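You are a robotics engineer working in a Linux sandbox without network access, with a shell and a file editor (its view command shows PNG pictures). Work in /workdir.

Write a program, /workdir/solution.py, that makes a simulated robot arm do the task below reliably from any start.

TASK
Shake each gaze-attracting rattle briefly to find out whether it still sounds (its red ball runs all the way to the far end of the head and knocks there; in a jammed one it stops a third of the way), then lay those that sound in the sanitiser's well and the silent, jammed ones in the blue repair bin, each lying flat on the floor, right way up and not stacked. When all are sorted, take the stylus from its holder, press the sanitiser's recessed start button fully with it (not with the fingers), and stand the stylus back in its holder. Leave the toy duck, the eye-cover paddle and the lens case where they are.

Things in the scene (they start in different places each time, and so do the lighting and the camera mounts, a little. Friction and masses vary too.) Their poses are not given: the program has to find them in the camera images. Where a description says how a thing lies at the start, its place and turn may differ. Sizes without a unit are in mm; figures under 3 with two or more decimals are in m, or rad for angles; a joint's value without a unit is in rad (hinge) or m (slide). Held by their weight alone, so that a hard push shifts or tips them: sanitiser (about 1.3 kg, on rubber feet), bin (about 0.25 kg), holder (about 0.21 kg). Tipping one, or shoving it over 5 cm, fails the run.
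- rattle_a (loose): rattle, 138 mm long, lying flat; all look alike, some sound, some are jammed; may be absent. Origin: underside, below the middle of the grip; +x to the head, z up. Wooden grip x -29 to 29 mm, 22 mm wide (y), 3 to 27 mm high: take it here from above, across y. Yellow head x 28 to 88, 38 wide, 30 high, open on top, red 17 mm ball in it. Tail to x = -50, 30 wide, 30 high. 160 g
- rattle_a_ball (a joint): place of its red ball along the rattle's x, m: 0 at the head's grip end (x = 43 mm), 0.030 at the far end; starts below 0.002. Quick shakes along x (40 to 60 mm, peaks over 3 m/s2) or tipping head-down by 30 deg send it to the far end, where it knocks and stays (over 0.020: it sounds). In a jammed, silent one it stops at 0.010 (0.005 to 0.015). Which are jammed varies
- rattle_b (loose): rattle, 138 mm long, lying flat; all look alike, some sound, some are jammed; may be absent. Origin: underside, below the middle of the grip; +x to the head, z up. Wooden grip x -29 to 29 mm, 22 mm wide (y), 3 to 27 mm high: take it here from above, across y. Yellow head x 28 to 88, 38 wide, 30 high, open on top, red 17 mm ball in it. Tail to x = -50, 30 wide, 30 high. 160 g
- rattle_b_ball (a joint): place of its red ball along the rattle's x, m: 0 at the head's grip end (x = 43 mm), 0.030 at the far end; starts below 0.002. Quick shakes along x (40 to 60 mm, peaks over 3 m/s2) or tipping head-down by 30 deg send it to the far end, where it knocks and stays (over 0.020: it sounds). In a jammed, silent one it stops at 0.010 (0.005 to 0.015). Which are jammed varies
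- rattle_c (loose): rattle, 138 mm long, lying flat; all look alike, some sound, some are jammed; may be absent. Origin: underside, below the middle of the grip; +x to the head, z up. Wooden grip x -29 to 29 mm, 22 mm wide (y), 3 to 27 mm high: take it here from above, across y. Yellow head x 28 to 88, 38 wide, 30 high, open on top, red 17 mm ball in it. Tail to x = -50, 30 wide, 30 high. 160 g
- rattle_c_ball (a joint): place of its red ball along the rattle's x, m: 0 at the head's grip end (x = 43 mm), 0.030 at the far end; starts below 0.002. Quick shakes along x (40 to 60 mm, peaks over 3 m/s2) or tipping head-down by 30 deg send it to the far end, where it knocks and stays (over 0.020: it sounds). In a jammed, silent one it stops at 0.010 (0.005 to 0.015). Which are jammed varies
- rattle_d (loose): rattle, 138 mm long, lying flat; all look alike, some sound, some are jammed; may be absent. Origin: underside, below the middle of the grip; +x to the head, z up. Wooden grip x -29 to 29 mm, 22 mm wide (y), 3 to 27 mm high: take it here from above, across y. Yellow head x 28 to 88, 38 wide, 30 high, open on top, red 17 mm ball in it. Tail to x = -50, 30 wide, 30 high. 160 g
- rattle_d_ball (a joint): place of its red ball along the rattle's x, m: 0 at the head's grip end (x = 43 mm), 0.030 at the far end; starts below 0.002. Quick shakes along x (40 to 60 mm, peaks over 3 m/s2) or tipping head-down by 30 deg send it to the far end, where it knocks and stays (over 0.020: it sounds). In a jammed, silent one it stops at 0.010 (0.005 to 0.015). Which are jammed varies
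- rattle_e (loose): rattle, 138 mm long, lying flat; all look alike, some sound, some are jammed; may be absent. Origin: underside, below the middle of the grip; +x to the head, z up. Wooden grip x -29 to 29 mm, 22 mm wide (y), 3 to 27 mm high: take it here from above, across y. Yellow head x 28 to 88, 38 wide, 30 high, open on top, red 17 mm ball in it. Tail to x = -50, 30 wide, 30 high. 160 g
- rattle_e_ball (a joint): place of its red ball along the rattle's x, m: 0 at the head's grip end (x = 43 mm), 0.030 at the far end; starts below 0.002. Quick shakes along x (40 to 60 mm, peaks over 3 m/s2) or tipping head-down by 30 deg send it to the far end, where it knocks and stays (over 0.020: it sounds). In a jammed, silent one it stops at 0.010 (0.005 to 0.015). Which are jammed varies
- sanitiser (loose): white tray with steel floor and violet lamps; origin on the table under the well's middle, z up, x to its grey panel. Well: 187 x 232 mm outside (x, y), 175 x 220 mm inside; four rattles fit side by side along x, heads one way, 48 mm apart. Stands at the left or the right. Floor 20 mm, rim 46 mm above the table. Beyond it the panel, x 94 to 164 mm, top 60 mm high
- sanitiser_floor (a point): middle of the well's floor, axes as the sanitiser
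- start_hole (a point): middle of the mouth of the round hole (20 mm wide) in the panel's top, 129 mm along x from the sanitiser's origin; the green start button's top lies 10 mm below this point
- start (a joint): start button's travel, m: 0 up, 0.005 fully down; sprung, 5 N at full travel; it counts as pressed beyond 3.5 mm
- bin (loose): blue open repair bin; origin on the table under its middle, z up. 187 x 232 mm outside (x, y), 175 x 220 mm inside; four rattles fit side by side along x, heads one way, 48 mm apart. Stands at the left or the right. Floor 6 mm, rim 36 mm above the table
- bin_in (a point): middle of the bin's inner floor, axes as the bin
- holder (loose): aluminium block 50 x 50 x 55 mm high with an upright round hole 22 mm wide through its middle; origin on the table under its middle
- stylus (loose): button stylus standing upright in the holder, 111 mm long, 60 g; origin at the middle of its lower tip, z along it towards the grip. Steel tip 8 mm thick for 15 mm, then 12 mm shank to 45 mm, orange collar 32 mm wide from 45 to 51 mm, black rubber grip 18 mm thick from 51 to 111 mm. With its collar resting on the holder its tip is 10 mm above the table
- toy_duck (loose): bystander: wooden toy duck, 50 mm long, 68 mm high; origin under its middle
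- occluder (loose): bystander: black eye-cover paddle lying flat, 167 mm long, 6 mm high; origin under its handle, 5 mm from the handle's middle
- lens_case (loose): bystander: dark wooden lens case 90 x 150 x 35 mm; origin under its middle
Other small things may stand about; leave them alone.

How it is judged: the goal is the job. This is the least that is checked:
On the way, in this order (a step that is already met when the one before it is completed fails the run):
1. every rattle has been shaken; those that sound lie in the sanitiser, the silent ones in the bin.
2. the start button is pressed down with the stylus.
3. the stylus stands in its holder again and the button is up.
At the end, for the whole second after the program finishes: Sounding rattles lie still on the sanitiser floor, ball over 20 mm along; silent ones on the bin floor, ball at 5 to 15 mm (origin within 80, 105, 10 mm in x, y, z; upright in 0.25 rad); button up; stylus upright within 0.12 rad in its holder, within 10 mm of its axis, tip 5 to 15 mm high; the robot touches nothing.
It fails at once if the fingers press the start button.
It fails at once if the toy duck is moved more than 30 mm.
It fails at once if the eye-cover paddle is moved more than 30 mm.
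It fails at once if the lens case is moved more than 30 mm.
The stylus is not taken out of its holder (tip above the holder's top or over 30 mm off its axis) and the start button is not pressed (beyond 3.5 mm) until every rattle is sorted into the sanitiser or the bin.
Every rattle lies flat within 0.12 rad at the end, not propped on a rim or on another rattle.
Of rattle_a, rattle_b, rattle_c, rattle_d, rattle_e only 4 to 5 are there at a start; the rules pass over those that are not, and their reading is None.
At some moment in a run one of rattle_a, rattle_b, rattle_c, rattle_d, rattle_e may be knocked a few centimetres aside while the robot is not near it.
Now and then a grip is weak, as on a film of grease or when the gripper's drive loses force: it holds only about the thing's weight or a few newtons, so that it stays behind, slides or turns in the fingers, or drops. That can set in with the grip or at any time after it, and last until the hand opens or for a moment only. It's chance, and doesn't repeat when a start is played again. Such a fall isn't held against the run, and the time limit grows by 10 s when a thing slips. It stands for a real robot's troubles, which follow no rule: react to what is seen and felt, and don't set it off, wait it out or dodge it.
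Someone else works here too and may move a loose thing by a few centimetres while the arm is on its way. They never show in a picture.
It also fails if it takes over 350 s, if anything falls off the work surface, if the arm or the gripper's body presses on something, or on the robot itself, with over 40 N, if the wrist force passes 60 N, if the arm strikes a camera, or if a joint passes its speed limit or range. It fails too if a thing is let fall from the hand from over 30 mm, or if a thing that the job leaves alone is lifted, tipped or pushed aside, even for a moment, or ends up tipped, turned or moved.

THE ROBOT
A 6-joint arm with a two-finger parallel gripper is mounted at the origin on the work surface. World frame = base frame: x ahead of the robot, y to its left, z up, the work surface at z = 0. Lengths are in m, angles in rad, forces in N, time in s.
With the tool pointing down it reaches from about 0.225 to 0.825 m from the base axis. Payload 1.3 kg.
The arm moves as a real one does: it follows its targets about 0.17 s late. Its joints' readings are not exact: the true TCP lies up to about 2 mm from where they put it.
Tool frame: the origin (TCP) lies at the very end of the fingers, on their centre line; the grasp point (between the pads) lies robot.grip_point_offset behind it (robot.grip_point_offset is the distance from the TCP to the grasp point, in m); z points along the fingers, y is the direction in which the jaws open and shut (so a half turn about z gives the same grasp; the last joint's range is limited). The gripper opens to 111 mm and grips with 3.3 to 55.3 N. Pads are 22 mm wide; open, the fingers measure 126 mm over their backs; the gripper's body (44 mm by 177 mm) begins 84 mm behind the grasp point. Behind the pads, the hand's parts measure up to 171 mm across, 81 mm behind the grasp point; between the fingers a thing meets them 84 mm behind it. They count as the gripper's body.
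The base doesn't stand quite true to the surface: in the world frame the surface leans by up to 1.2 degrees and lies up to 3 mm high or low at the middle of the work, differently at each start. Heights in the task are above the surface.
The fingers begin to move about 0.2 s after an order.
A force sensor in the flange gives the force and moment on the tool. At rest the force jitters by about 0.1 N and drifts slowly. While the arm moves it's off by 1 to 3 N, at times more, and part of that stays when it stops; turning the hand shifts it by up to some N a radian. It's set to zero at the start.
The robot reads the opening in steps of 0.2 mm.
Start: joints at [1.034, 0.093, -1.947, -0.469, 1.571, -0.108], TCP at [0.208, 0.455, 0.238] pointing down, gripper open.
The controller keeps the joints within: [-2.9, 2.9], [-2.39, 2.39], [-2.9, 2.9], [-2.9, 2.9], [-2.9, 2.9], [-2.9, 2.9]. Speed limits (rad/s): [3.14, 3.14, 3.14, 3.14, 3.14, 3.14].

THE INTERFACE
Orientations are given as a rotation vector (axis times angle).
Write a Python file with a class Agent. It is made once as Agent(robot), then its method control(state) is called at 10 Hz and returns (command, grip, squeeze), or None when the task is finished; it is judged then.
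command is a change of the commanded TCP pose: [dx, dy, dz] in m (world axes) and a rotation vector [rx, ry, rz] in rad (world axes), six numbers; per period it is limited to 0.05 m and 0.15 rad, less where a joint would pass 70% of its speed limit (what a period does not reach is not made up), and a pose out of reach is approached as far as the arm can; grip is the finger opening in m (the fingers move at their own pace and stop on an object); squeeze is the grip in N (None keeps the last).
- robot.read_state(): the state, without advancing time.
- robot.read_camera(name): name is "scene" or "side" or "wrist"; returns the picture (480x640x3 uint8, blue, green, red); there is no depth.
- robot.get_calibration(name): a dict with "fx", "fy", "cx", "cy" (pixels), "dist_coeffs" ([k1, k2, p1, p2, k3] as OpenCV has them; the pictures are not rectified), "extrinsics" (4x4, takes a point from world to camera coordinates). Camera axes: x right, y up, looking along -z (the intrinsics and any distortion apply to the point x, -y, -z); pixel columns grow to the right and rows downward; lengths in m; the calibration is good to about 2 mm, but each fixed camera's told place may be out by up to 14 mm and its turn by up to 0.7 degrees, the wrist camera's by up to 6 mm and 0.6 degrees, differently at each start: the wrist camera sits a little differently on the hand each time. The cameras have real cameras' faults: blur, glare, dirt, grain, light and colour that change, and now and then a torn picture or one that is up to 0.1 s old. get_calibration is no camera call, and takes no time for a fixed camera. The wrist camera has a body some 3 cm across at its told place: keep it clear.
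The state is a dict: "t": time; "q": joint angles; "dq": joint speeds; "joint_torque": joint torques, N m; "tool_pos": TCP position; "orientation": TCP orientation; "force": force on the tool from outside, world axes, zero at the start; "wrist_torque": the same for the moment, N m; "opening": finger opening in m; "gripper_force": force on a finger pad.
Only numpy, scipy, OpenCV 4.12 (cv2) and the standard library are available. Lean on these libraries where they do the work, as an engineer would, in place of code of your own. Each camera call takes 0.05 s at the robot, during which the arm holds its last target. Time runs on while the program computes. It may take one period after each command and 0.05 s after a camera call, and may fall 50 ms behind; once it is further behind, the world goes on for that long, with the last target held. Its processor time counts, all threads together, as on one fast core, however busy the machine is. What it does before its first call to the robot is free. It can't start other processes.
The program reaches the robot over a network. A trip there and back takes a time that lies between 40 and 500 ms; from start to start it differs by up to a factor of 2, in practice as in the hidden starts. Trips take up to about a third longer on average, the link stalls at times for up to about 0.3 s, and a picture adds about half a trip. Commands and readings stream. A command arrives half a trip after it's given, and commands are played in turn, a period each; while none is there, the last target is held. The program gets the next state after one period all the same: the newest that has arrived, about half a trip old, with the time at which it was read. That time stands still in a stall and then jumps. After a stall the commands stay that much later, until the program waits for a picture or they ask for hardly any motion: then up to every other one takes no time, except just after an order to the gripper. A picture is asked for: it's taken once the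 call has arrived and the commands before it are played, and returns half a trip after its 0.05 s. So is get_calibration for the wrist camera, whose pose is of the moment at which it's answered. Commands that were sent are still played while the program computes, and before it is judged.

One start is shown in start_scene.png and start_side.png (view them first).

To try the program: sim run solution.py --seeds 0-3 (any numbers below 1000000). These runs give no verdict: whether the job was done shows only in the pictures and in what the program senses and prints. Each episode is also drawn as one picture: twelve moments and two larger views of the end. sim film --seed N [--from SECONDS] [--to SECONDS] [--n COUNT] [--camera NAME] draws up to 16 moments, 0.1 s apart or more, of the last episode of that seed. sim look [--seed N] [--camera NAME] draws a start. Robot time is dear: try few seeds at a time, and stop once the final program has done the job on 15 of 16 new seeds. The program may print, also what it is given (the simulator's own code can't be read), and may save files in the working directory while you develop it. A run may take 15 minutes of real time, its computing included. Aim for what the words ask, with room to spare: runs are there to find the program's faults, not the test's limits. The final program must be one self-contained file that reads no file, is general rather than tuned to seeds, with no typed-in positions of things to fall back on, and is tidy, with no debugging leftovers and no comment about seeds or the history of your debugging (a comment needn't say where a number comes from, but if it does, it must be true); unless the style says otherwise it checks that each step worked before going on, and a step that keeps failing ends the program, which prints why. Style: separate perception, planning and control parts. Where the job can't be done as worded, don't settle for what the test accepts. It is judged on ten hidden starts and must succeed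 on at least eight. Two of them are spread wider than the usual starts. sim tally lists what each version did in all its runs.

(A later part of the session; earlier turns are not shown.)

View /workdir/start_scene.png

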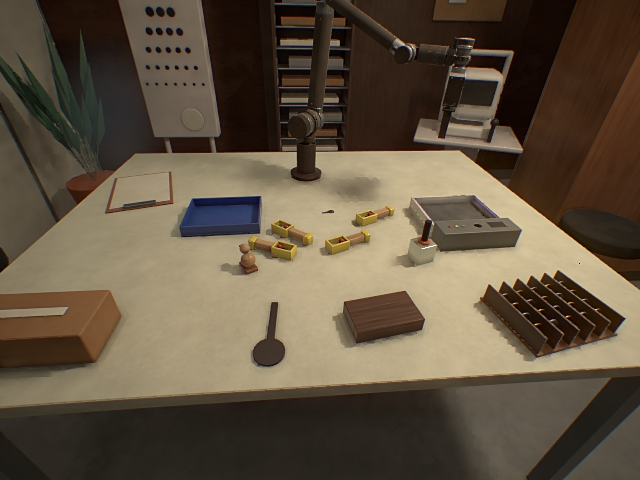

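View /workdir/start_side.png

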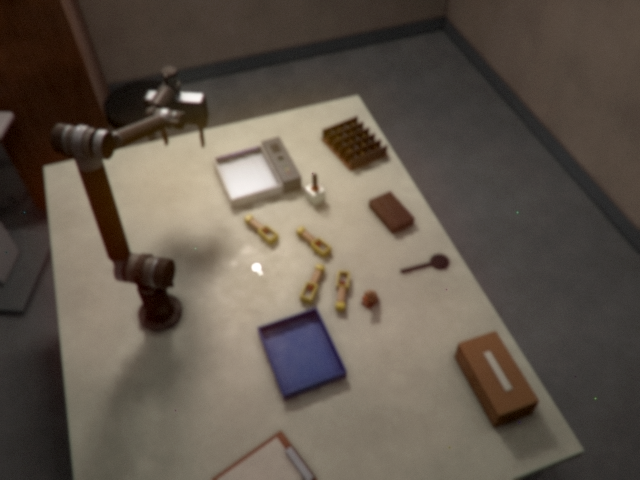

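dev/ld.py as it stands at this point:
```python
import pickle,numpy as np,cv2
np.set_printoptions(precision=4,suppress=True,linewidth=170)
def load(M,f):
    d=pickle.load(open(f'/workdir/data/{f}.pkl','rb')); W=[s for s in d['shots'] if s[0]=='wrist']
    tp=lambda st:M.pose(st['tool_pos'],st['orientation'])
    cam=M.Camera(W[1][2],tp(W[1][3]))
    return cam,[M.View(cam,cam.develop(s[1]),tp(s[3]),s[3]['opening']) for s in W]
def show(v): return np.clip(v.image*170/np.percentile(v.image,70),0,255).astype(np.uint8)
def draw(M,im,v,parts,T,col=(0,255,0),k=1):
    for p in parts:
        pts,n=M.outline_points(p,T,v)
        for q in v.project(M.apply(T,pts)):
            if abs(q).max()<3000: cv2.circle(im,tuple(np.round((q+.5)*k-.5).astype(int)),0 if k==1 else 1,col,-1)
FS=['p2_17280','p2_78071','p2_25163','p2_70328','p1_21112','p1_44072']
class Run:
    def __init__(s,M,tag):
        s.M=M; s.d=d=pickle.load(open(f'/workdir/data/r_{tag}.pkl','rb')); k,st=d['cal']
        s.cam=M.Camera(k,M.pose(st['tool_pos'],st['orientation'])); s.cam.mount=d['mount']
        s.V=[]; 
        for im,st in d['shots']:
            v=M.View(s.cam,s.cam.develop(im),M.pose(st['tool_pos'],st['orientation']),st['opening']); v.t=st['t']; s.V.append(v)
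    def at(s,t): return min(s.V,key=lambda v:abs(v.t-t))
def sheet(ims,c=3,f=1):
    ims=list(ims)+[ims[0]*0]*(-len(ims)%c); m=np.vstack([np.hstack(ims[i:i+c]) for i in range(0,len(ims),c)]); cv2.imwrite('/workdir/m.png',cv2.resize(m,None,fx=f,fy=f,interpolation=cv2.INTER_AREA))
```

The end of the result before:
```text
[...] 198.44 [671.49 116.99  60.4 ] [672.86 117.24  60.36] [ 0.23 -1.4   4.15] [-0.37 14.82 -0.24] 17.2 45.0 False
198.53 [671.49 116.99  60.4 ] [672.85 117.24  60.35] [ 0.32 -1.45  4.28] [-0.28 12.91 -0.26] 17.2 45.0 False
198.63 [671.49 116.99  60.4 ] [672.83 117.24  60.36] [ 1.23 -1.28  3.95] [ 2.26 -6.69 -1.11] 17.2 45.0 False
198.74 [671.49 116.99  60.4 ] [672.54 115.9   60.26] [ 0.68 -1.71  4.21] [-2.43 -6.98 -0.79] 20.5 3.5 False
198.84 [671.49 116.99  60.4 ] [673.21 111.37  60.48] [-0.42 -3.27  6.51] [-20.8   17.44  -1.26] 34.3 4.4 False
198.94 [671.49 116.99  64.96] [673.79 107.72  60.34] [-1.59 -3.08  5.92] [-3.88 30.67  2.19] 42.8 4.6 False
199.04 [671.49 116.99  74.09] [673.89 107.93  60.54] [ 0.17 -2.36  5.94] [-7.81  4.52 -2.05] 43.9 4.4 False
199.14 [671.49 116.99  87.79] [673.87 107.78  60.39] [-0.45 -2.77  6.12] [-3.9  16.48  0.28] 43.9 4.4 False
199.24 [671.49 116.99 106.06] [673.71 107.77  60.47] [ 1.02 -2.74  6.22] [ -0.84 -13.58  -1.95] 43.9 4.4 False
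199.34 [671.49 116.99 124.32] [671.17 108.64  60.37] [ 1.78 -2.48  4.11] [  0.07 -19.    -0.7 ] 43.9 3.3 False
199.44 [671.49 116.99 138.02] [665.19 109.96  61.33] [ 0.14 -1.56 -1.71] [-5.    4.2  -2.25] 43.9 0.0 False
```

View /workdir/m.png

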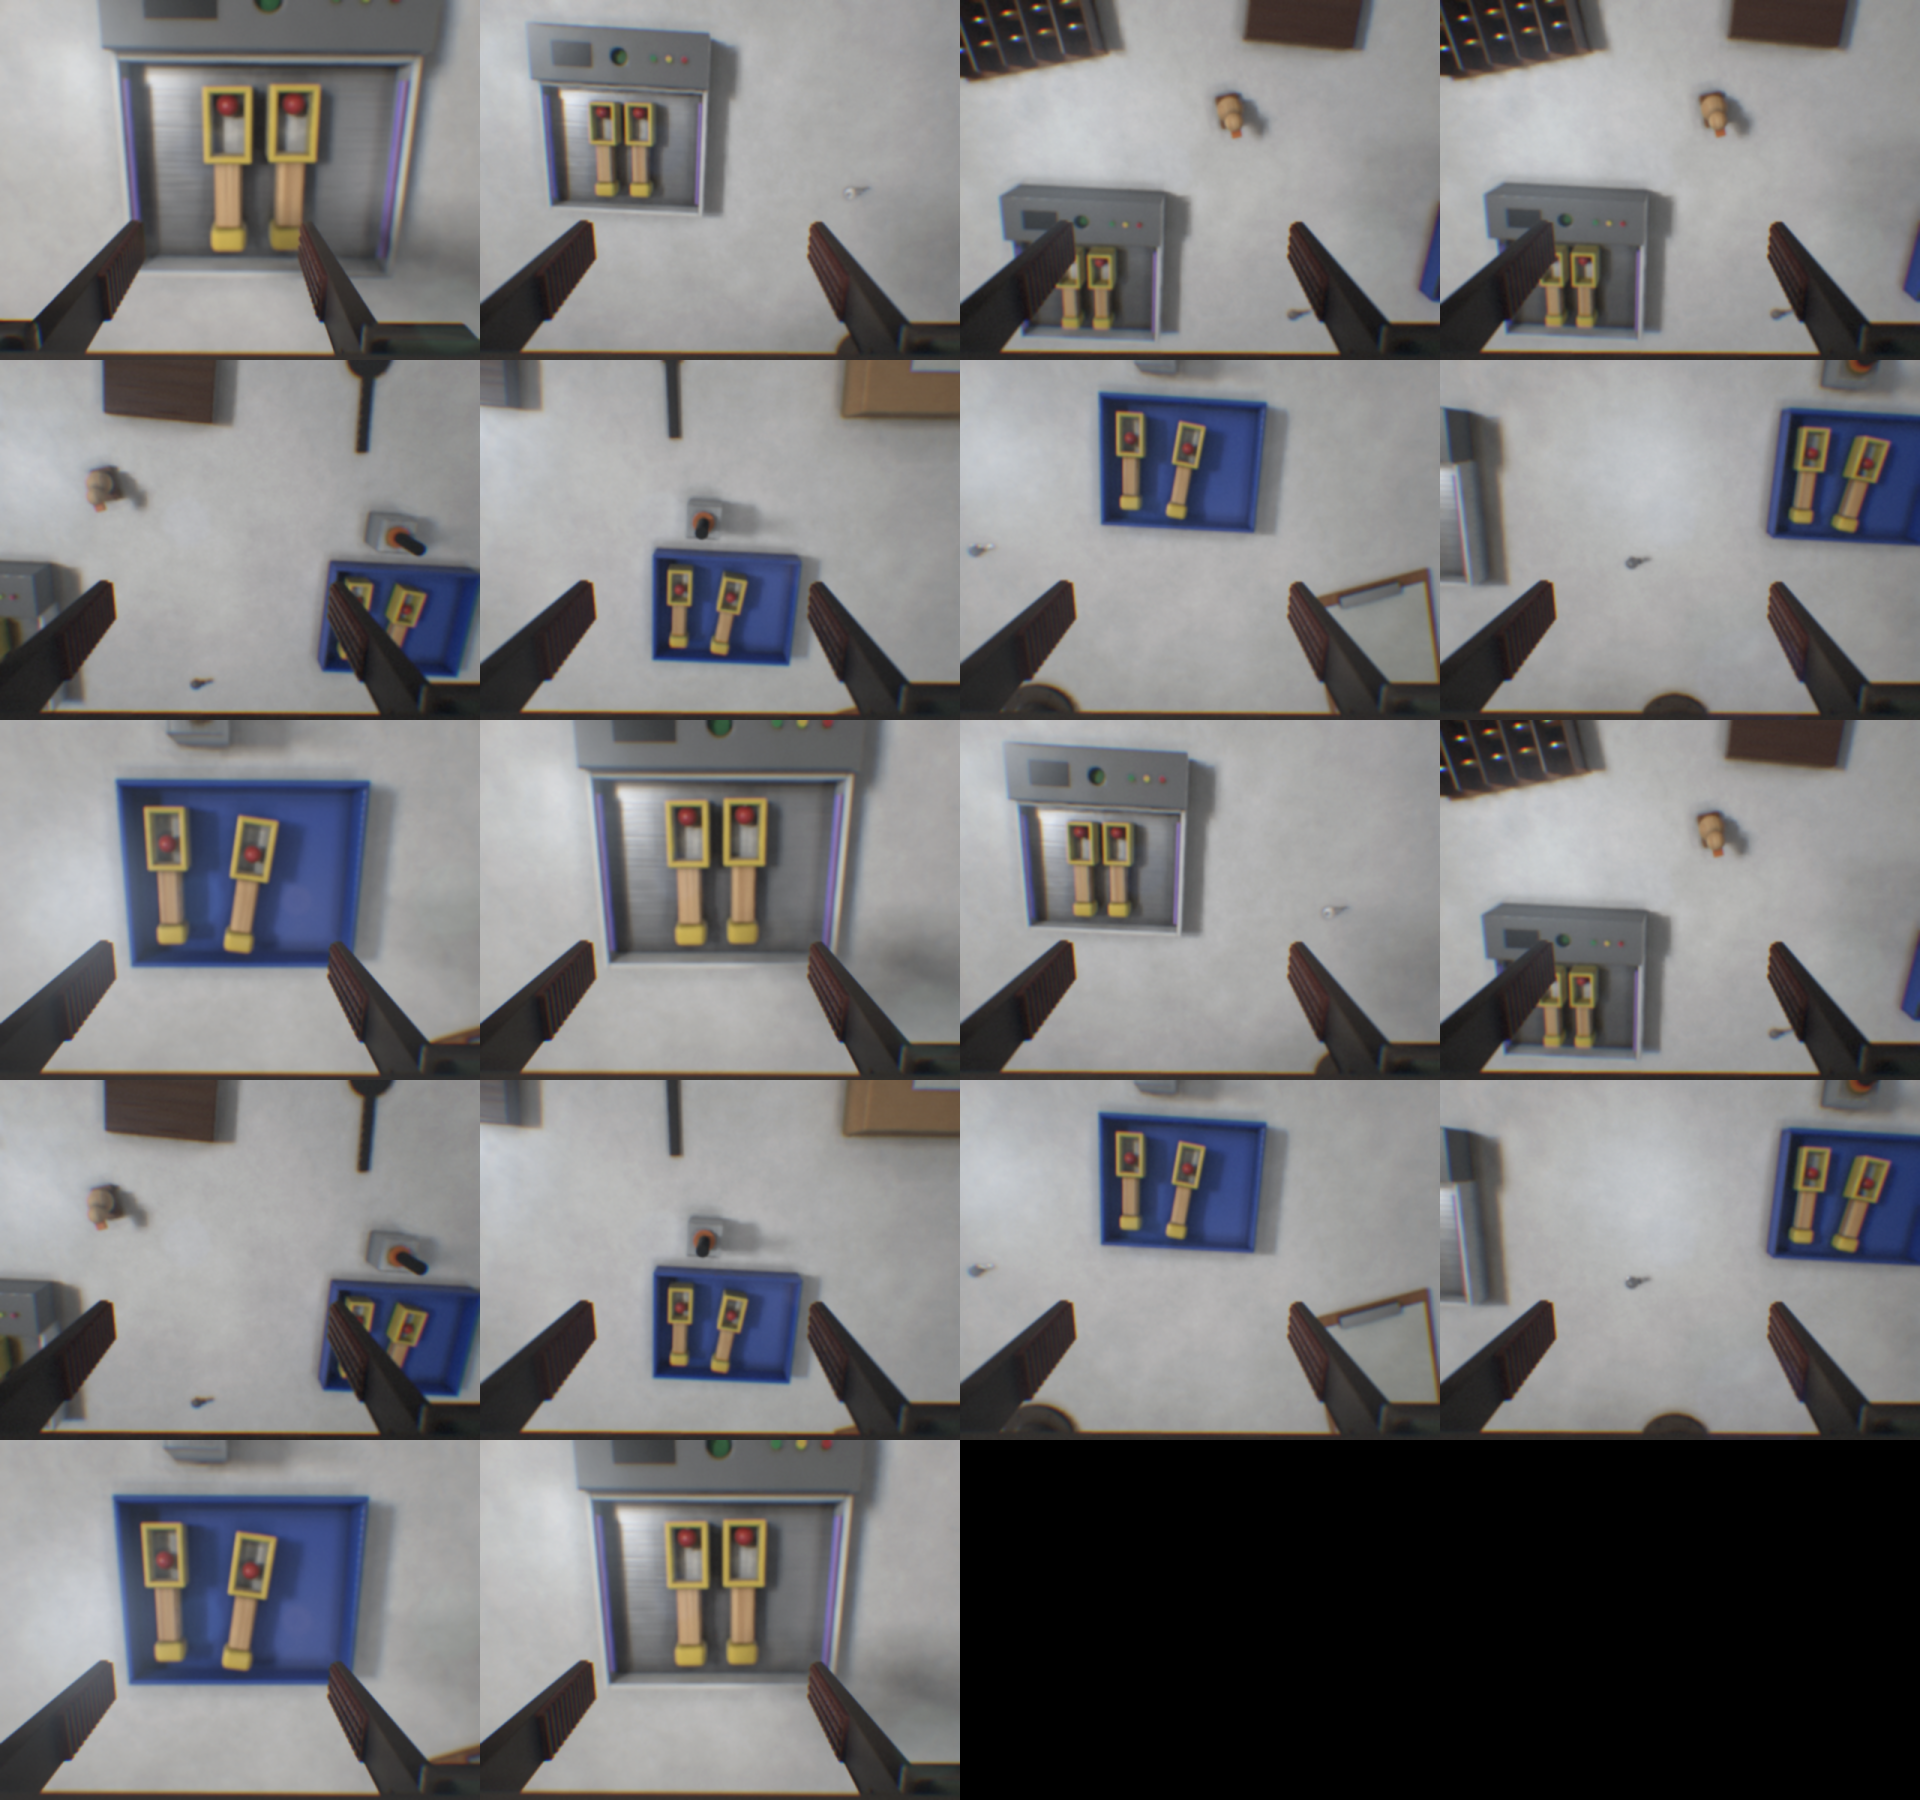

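```bash
cd /workdir; cat > dev/b3.py <<'E'
import sys; sys.path.insert(0,'dev')
import per as M; from per import *; from ld import *
np.set_printoptions(precision=2)
r=Run(M,'17280'); sc=Scene(); sc.discover(r.V[:6]); sc.plane=r.d['plane']
for t in (136,157):
    v=r.at(t); print(v.t)
    for px in blobs(v,v.channel('red')>.22,.005,.04,.03):
        seed=v.point_at_height(px,.022); g,s=search_model(RATTLE,[v],turned_about(seed,BALL_START,48),box(range(-33,4,3),(0,),(0,)))
        f=fit_model(RATTLE,[v],g,ANYHOW,(16,8,4,3)); print(px,s,f.quality,ball_travel(v,f.pose),v.sample('yellow',v.project(apply(f.pose,RATTLE_RIM))[None])[0],sc.fit_rattle(v,seed) is not None)
ims=[]
for tag in ['25163','21112','44072','17280','78071']:
    r=Run(M,tag); sc=Scene(); sc.discover(r.V[:6]); sc.plane=r.d['plane']
    for v in r.V[6:]:
        for tr in sc.trays:
            if tr.covers(v.tool[:3,3],.06) and v.tool[2,3]<.25:
                if .02<v.opening<.024:
                    for p in RATTLE_BOXES: v.cover(apply(v.tool@inv(rattle_grasp(.012,0,False)),box(*p)))
                f=fit_model(tr.parts,[v],sc.levelled(tr.pose),ON_THE_TABLE); d=inv(tr.pose)@f.pose
                print(tag,'%.0f'%v.t,tr.name,'z%.2f q%.2f'%(v.tool[2,3],f.quality),f.seen,d[:3,3]*1e3,'%.3f'%yaw_of(d),np.array([m[3].mean() if len(m[3]) else np.nan for m in [match_edges(p,f.pose,v,2) for p in tr.parts]]))
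                if tr is sc.sanitiser and v.tool[2,3]<.1: im=show(v); draw(M,im,v,tr.parts,f.pose); ims.append(im)
sheet(ims[:9])
E
python3 dev/b3.py 2>&1
```

View /workdir/m.png

```text
137.2917
[614.09 428.29] 0.04448952612938819 0.0 None [[0.   0.   0.   0.   0.   0.   0.   0.05 0.   0.01 0.   0.   0.   0.01 0.1  0.02 0.17 0.01 0.   0.   0.   0.   0.   0.  ]] False
[336.19 178.22] 0.7280590677261353 1.0 0.011 [[0.38 0.38 0.37 0.36 0.36 0.36 0.36 0.37 0.37 0.38 0.36 0.37 0.36 0.36 0.35 0.37 0.35 0.37 0.39 0.4  0.4  0.35 0.37 0.39]] True
[221.98 164.48] 0.6856673104422433 0.9642857142857143 0.01 [[0.35 0.31 0.23 0.3  0.25 0.31 0.29 0.3  0.3  0.32 0.2  0.33 0.19 0.32 0.19 0.33 0.26 0.33 0.36 0.36 0.36 0.36 0.36 0.35]] False
158.45
[612.54 427.06] 0.05505223122854081 0.0 None [[0.   0.   0.   0.   0.   0.07 0.   0.06 0.   0.03 0.   0.01 0.   0.03 0.   0.01 0.14 0.   0.   0.   0.   0.   0.   0.  ]] False
[333.89 173.48] 0.7350830938301834 1.0 0.011 [[0.37 0.38 0.36 0.39 0.35 0.38 0.36 0.39 0.35 0.39 0.34 0.39 0.35 0.38 0.34 0.39 0.33 0.37 0.39 0.39 0.4  0.36 0.38 0.39]] True
[218.82 159.66] 0.6654833884466262 0.972972972972973 0.0105 [[0.35 0.3  0.23 0.32 0.27 0.31 0.32 0.32 0.3  0.32 0.2  0.33 0.19 0.33 0.19 0.32 0.29 0.33 0.36 0.36 0.35 0.35 0.35 0.34]] True
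[193.91 111.77] 0.20160367422633702 0.15178571428571427 None [[0.   0.   0.   0.   0.   0.25 0.   0.18 0.   0.04 0.   0.05 0.   0.04 0.   0.07 0.   0.3  0.35 0.34 0.35 0.16 0.05 0.04]] False
25163 31 bin z0.07 q1.00 63 [ 0.75  1.84 -2.97] -0.001 [1.]
25163 37 bin z0.16 q1.00 151 [ 1.11  1.43 -2.25] -0.003 [1.]
25163 53 sanitiser z0.07 q0.42 339 [-0.05 -0.43 -0.33] 0.009 [0.71 0.89  nan  nan  nan  nan  nan 0.95 0.14]
25163 59 sanitiser z0.16 q0.55 464 [-3.06 -0.44 -0.57] 0.003 [0.96 0.93 0.17  nan  nan  nan  nan 0.47 0.04]
25163 77 sanitiser z0.07 q0.63 460 [ 0.91 -0.68 -0.47] 0.005 [0.65 0.92  nan  nan  nan  nan  nan 0.47 0.72]
25163 84 sanitiser z0.16 q0.46 455 [-3.26 -0.52 -0.64] 0.003 [0.94 0.91 0.14  nan  nan  nan  nan 0.22 0.31]
25163 103 bin z0.06 q0.99 74 [ 1.15  1.88 -3.4 ] 0.001 [0.99]
25163 109 bin z0.16 q1.00 137 [ 1.54  2.53 -2.66] -0.001 [1.]
25163 125 bin z0.20 q1.00 149 [ 1.35  1.87 -2.65] -0.002 [1.]
25163 129 sanitiser z0.20 q0.46 487 [-3.11 -0.46 -0.19] 0.005 [0.95 0.89 0.35 0.67 0.   0.67 0.   0.13 0.07]
25163 142 sanitiser z0.13 q0.78 523 [-1.18  0.03  0.53] 0.001 [0.99 0.91 1.   1.   1.   1.   1.   0.51 0.15]
21112 34 bin z0.05 q1.00 58 [ 0.83 -1.67  1.18] -0.004 [1.]
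21112 40 bin z0.15 q1.00 147 [ 1.03 -0.53 -1.6 ] -0.004 [1.]
21112 63 bin z0.05 q0.92 109 [ 1.5  -0.44 -2.89] -0.005 [0.92]
21112 65 bin z0.05 q0.99 72 [1.36 2.03 1.18] -0.004 [1.]
21112 72 bin z0.15 q1.00 137 [ 1.78 -0.32 -2.07] -0.004 [1.]
21112 93 bin z0.06 q0.98 63 [1.51 1.19 1.18] -0.006 [0.98]
21112 99 bin z0.15 q1.00 128 [ 2.07 -0.16 -1.61] -0.006 [1.]
21112 118 sanitiser z0.07 q0.55 350 [-2.32 -1.49  0.  ] -0.005 [0.92 0.84  nan  nan  nan  nan  nan 0.67 0.37]
21112 124 sanitiser z0.16 q0.56 475 [-1.17 -1.13 -0.25] -0.004 [0.97 0.99 0.13  nan  nan  nan  nan 0.32 0.48]
21112 142 bin z0.20 q1.00 151 [ 1.34 -0.4  -1.42] -0.004 [1.]
21112 146 sanitiser z0.20 q0.58 498 [-1.12 -1.22 -0.3 ] 0.000 [0.92 0.99 0.4  1.   1.   1.   0.25 0.51 0.21]
21112 157 sanitiser z0.14 q0.66 574 [-0.49 -1.3   0.7 ] 0.002 [0.82 0.72 0.99 1.   1.   1.   1.   0.44 0.44]
44072 33 sanitiser z0.06 q0.57 481 [-1.74  0.32 -0.71] -0.002 [0.76 0.92  nan  nan  nan  nan  nan 0.48 0.49]
44072 41 sanitiser z0.16 q0.54 474 [-1.12 -0.16 -1.64] -0.002 [0.95 0.99 0.24 0.29  nan  nan  nan 0.74 0.21]
44072 66 sanitiser z0.07 q0.47 274 [0.21 1.31 1.84] -0.000 [1.   0.94  nan  nan  nan  nan  nan  nan 0.1 ]
44072 91 sanitiser z0.07 q0.53 288 [-1.76  1.01  0.76] -0.002 [0.96 0.95  nan  nan  nan  nan  nan 0.94 0.24]
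44072 96 sanitiser z0.16 q0.53 487 [-1.02  0.18 -1.12] -0.003 [0.96 0.99 0.37 0.11  nan  nan  nan 0.52 0.22]
44072 112 sanitiser z0.07 q0.79 109 [-1.68  0.44 -1.9 ] -0.003 [0.88 0.96  nan  nan  nan  nan  nan 0.09  nan]
44072 117 sanitiser z0.16 q0.60 512 [-1.4  -0.15 -1.24] -0.004 [0.94 0.97 0.4  0.2   nan  nan  nan 0.56 0.56]
44072 139 bin z0.06 q0.98 61 [-2.06  0.2  -0.78] 0.004 [0.98]
44072 145 bin z0.15 q1.00 115 [-1.17 -0.15 -1.97] 0.001 [1.]
44072 162 bin z0.20 q1.00 150 [-1.33  0.14 -1.97] 0.000 [1.]
44072 165 sanitiser z0.20 q0.57 511 [-0.59 -0.07 -1.28] -0.002 [0.9  1.   0.37 1.   0.33 0.67 0.17 0.68 0.24]
44072 177 sanitiser z0.13 q0.74 570 [0.93 0.78 0.29] -0.004 [1.   0.93 1.   1.   1.   1.   1.   0.38 0.02]
17280 36 bin z0.05 q1.00 59 [-1.27 -1.95  0.57] -0.002 [1.]
17280 43 bin z0.15 q1.00 151 [-0.12 -0.89 -1.63] -0.001 [1.]
17280 61 bin z0.05 q0.99 71 [ 0.21 -1.44 -2.58] -0.004 [0.99]
17280 63 bin z0.05 q0.93 55 [ 3.65  0.75 -0.04] 0.001 [0.93]
17280 71 bin z0.15 q1.00 100 [ 0.53 -0.99 -2.24] -0.001 [1.]
17280 91 sanitiser z0.07 q0.49 310 [-0.05 -0.42  1.11] -0.004 [0.96 0.43  nan  nan  nan  nan  nan 0.93 0.32]
17280 96 sanitiser z0.15 q0.54 512 [-1.88 -0.56  0.07] -0.003 [0.51 1.   0.85 1.   0.4  0.8  0.2  0.51 0.34]
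17280 112 sanitiser z0.07 q0.63 479 [-2.63 -0.79 -0.39] 0.002 [0.81 1.    nan  nan  nan  nan  nan 0.48 0.5 ]
17280 118 sanitiser z0.15 q0.60 489 [-2.41 -0.49 -0.06] -0.003 [0.51 0.97 1.   1.   1.   1.   1.   0.3  0.49]
17280 137 bin z0.19 q1.00 151 [ 0.13 -0.92 -1.5 ] -0.001 [1.]
17280 141 sanitiser z0.20 q0.56 507 [-1.24 -0.81  0.46] -0.000 [0.96 0.94 1.   0.86 1.   1.   1.   0.32 0.07]
17280 158 bin z0.19 q1.00 151 [ 0.24 -1.26 -1.46] -0.002 [1.]
17280 162 sanitiser z0.20 q0.57 509 [-1.3  -0.78  0.48] -0.001 [0.97 0.92 1.   0.93 1.   1.   1.   0.28 0.13]
17280 166 bin z0.15 q1.00 77 [-1.54  0.39 -1.67] 0.001 [1.]
17280 177 sanitiser z0.14 q0.75 563 [-1.6  -0.5   0.61] 0.000 [0.99 0.97 1.   1.   1.   1.   1.   0.44 0.03]
17280 189 bin z0.13 q1.00 90 [-1.38  0.11 -1.93] 0.001 [1.]
17280 196 bin z0.15 q1.00 76 [-1.6   0.4  -1.67] 0.001 [1.]
78071 35 bin z0.05 q0.95 62 [-0.18 -0.68 -0.35] -0.011 [0.98]
78071 41 bin z0.15 q0.90 123 [ 0.18 -1.69 -1.84] -0.002 [0.93]
78071 59 bin z0.06 q0.97 74 [-0.01 -0.95 -0.34] -0.010 [0.99]
78071 59 bin z0.06 q0.97 74 [-1.22  0.16 -0.34] -0.008 [0.99]
78071 88 bin z0.05 q0.89 65 [-2.18 -2.48 -1.13] -0.002 [0.89]
78071 94 bin z0.15 q1.00 152 [-1.13 -1.35 -2.88] -0.002 [1.]
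78071 114 sanitiser z0.06 q0.27 452 [0.7  0.08 2.99] -0.001 [0.47 0.95  nan  nan  nan  nan  nan 0.14 0.01]
78071 120 sanitiser z0.15 q0.56 471 [ 1.3  -3.16  1.  ] -0.002 [0.82 0.99 0.12 1.    nan  nan  nan 0.16 0.48]
78071 141 sanitiser z0.06 q0.45 265 [-0.36  3.06  0.43] 0.005 [0.52 0.8   nan  nan  nan  nan  nan  nan 0.65]
78071 148 sanitiser z0.15 q0.43 476 [ 2.1   1.06 -0.73] -0.019 [0.57 0.66 0.97 1.    nan  nan  nan 0.48 0.26]
78071 164 bin z0.19 q0.99 151 [-0.62 -0.92 -2.2 ] -0.000 [0.99]
78071 168 sanitiser z0.19 q0.48 475 [ 2.18  1.65 -0.38] -0.017 [0.68 0.65 1.   1.    nan  nan  nan 0.56 0.18]
78071 168 sanitiser z0.19 q0.44 475 [ 1.39  0.57 -0.71] -0.016 [0.66 0.61 1.   1.    nan  nan  nan 0.5  0.24]
78071 182 sanitiser z0.14 q0.65 562 [ 3.76 -0.4  -3.62] 0.001 [0.76 0.6  1.   1.   1.   1.   1.   0.42 0.46]
```

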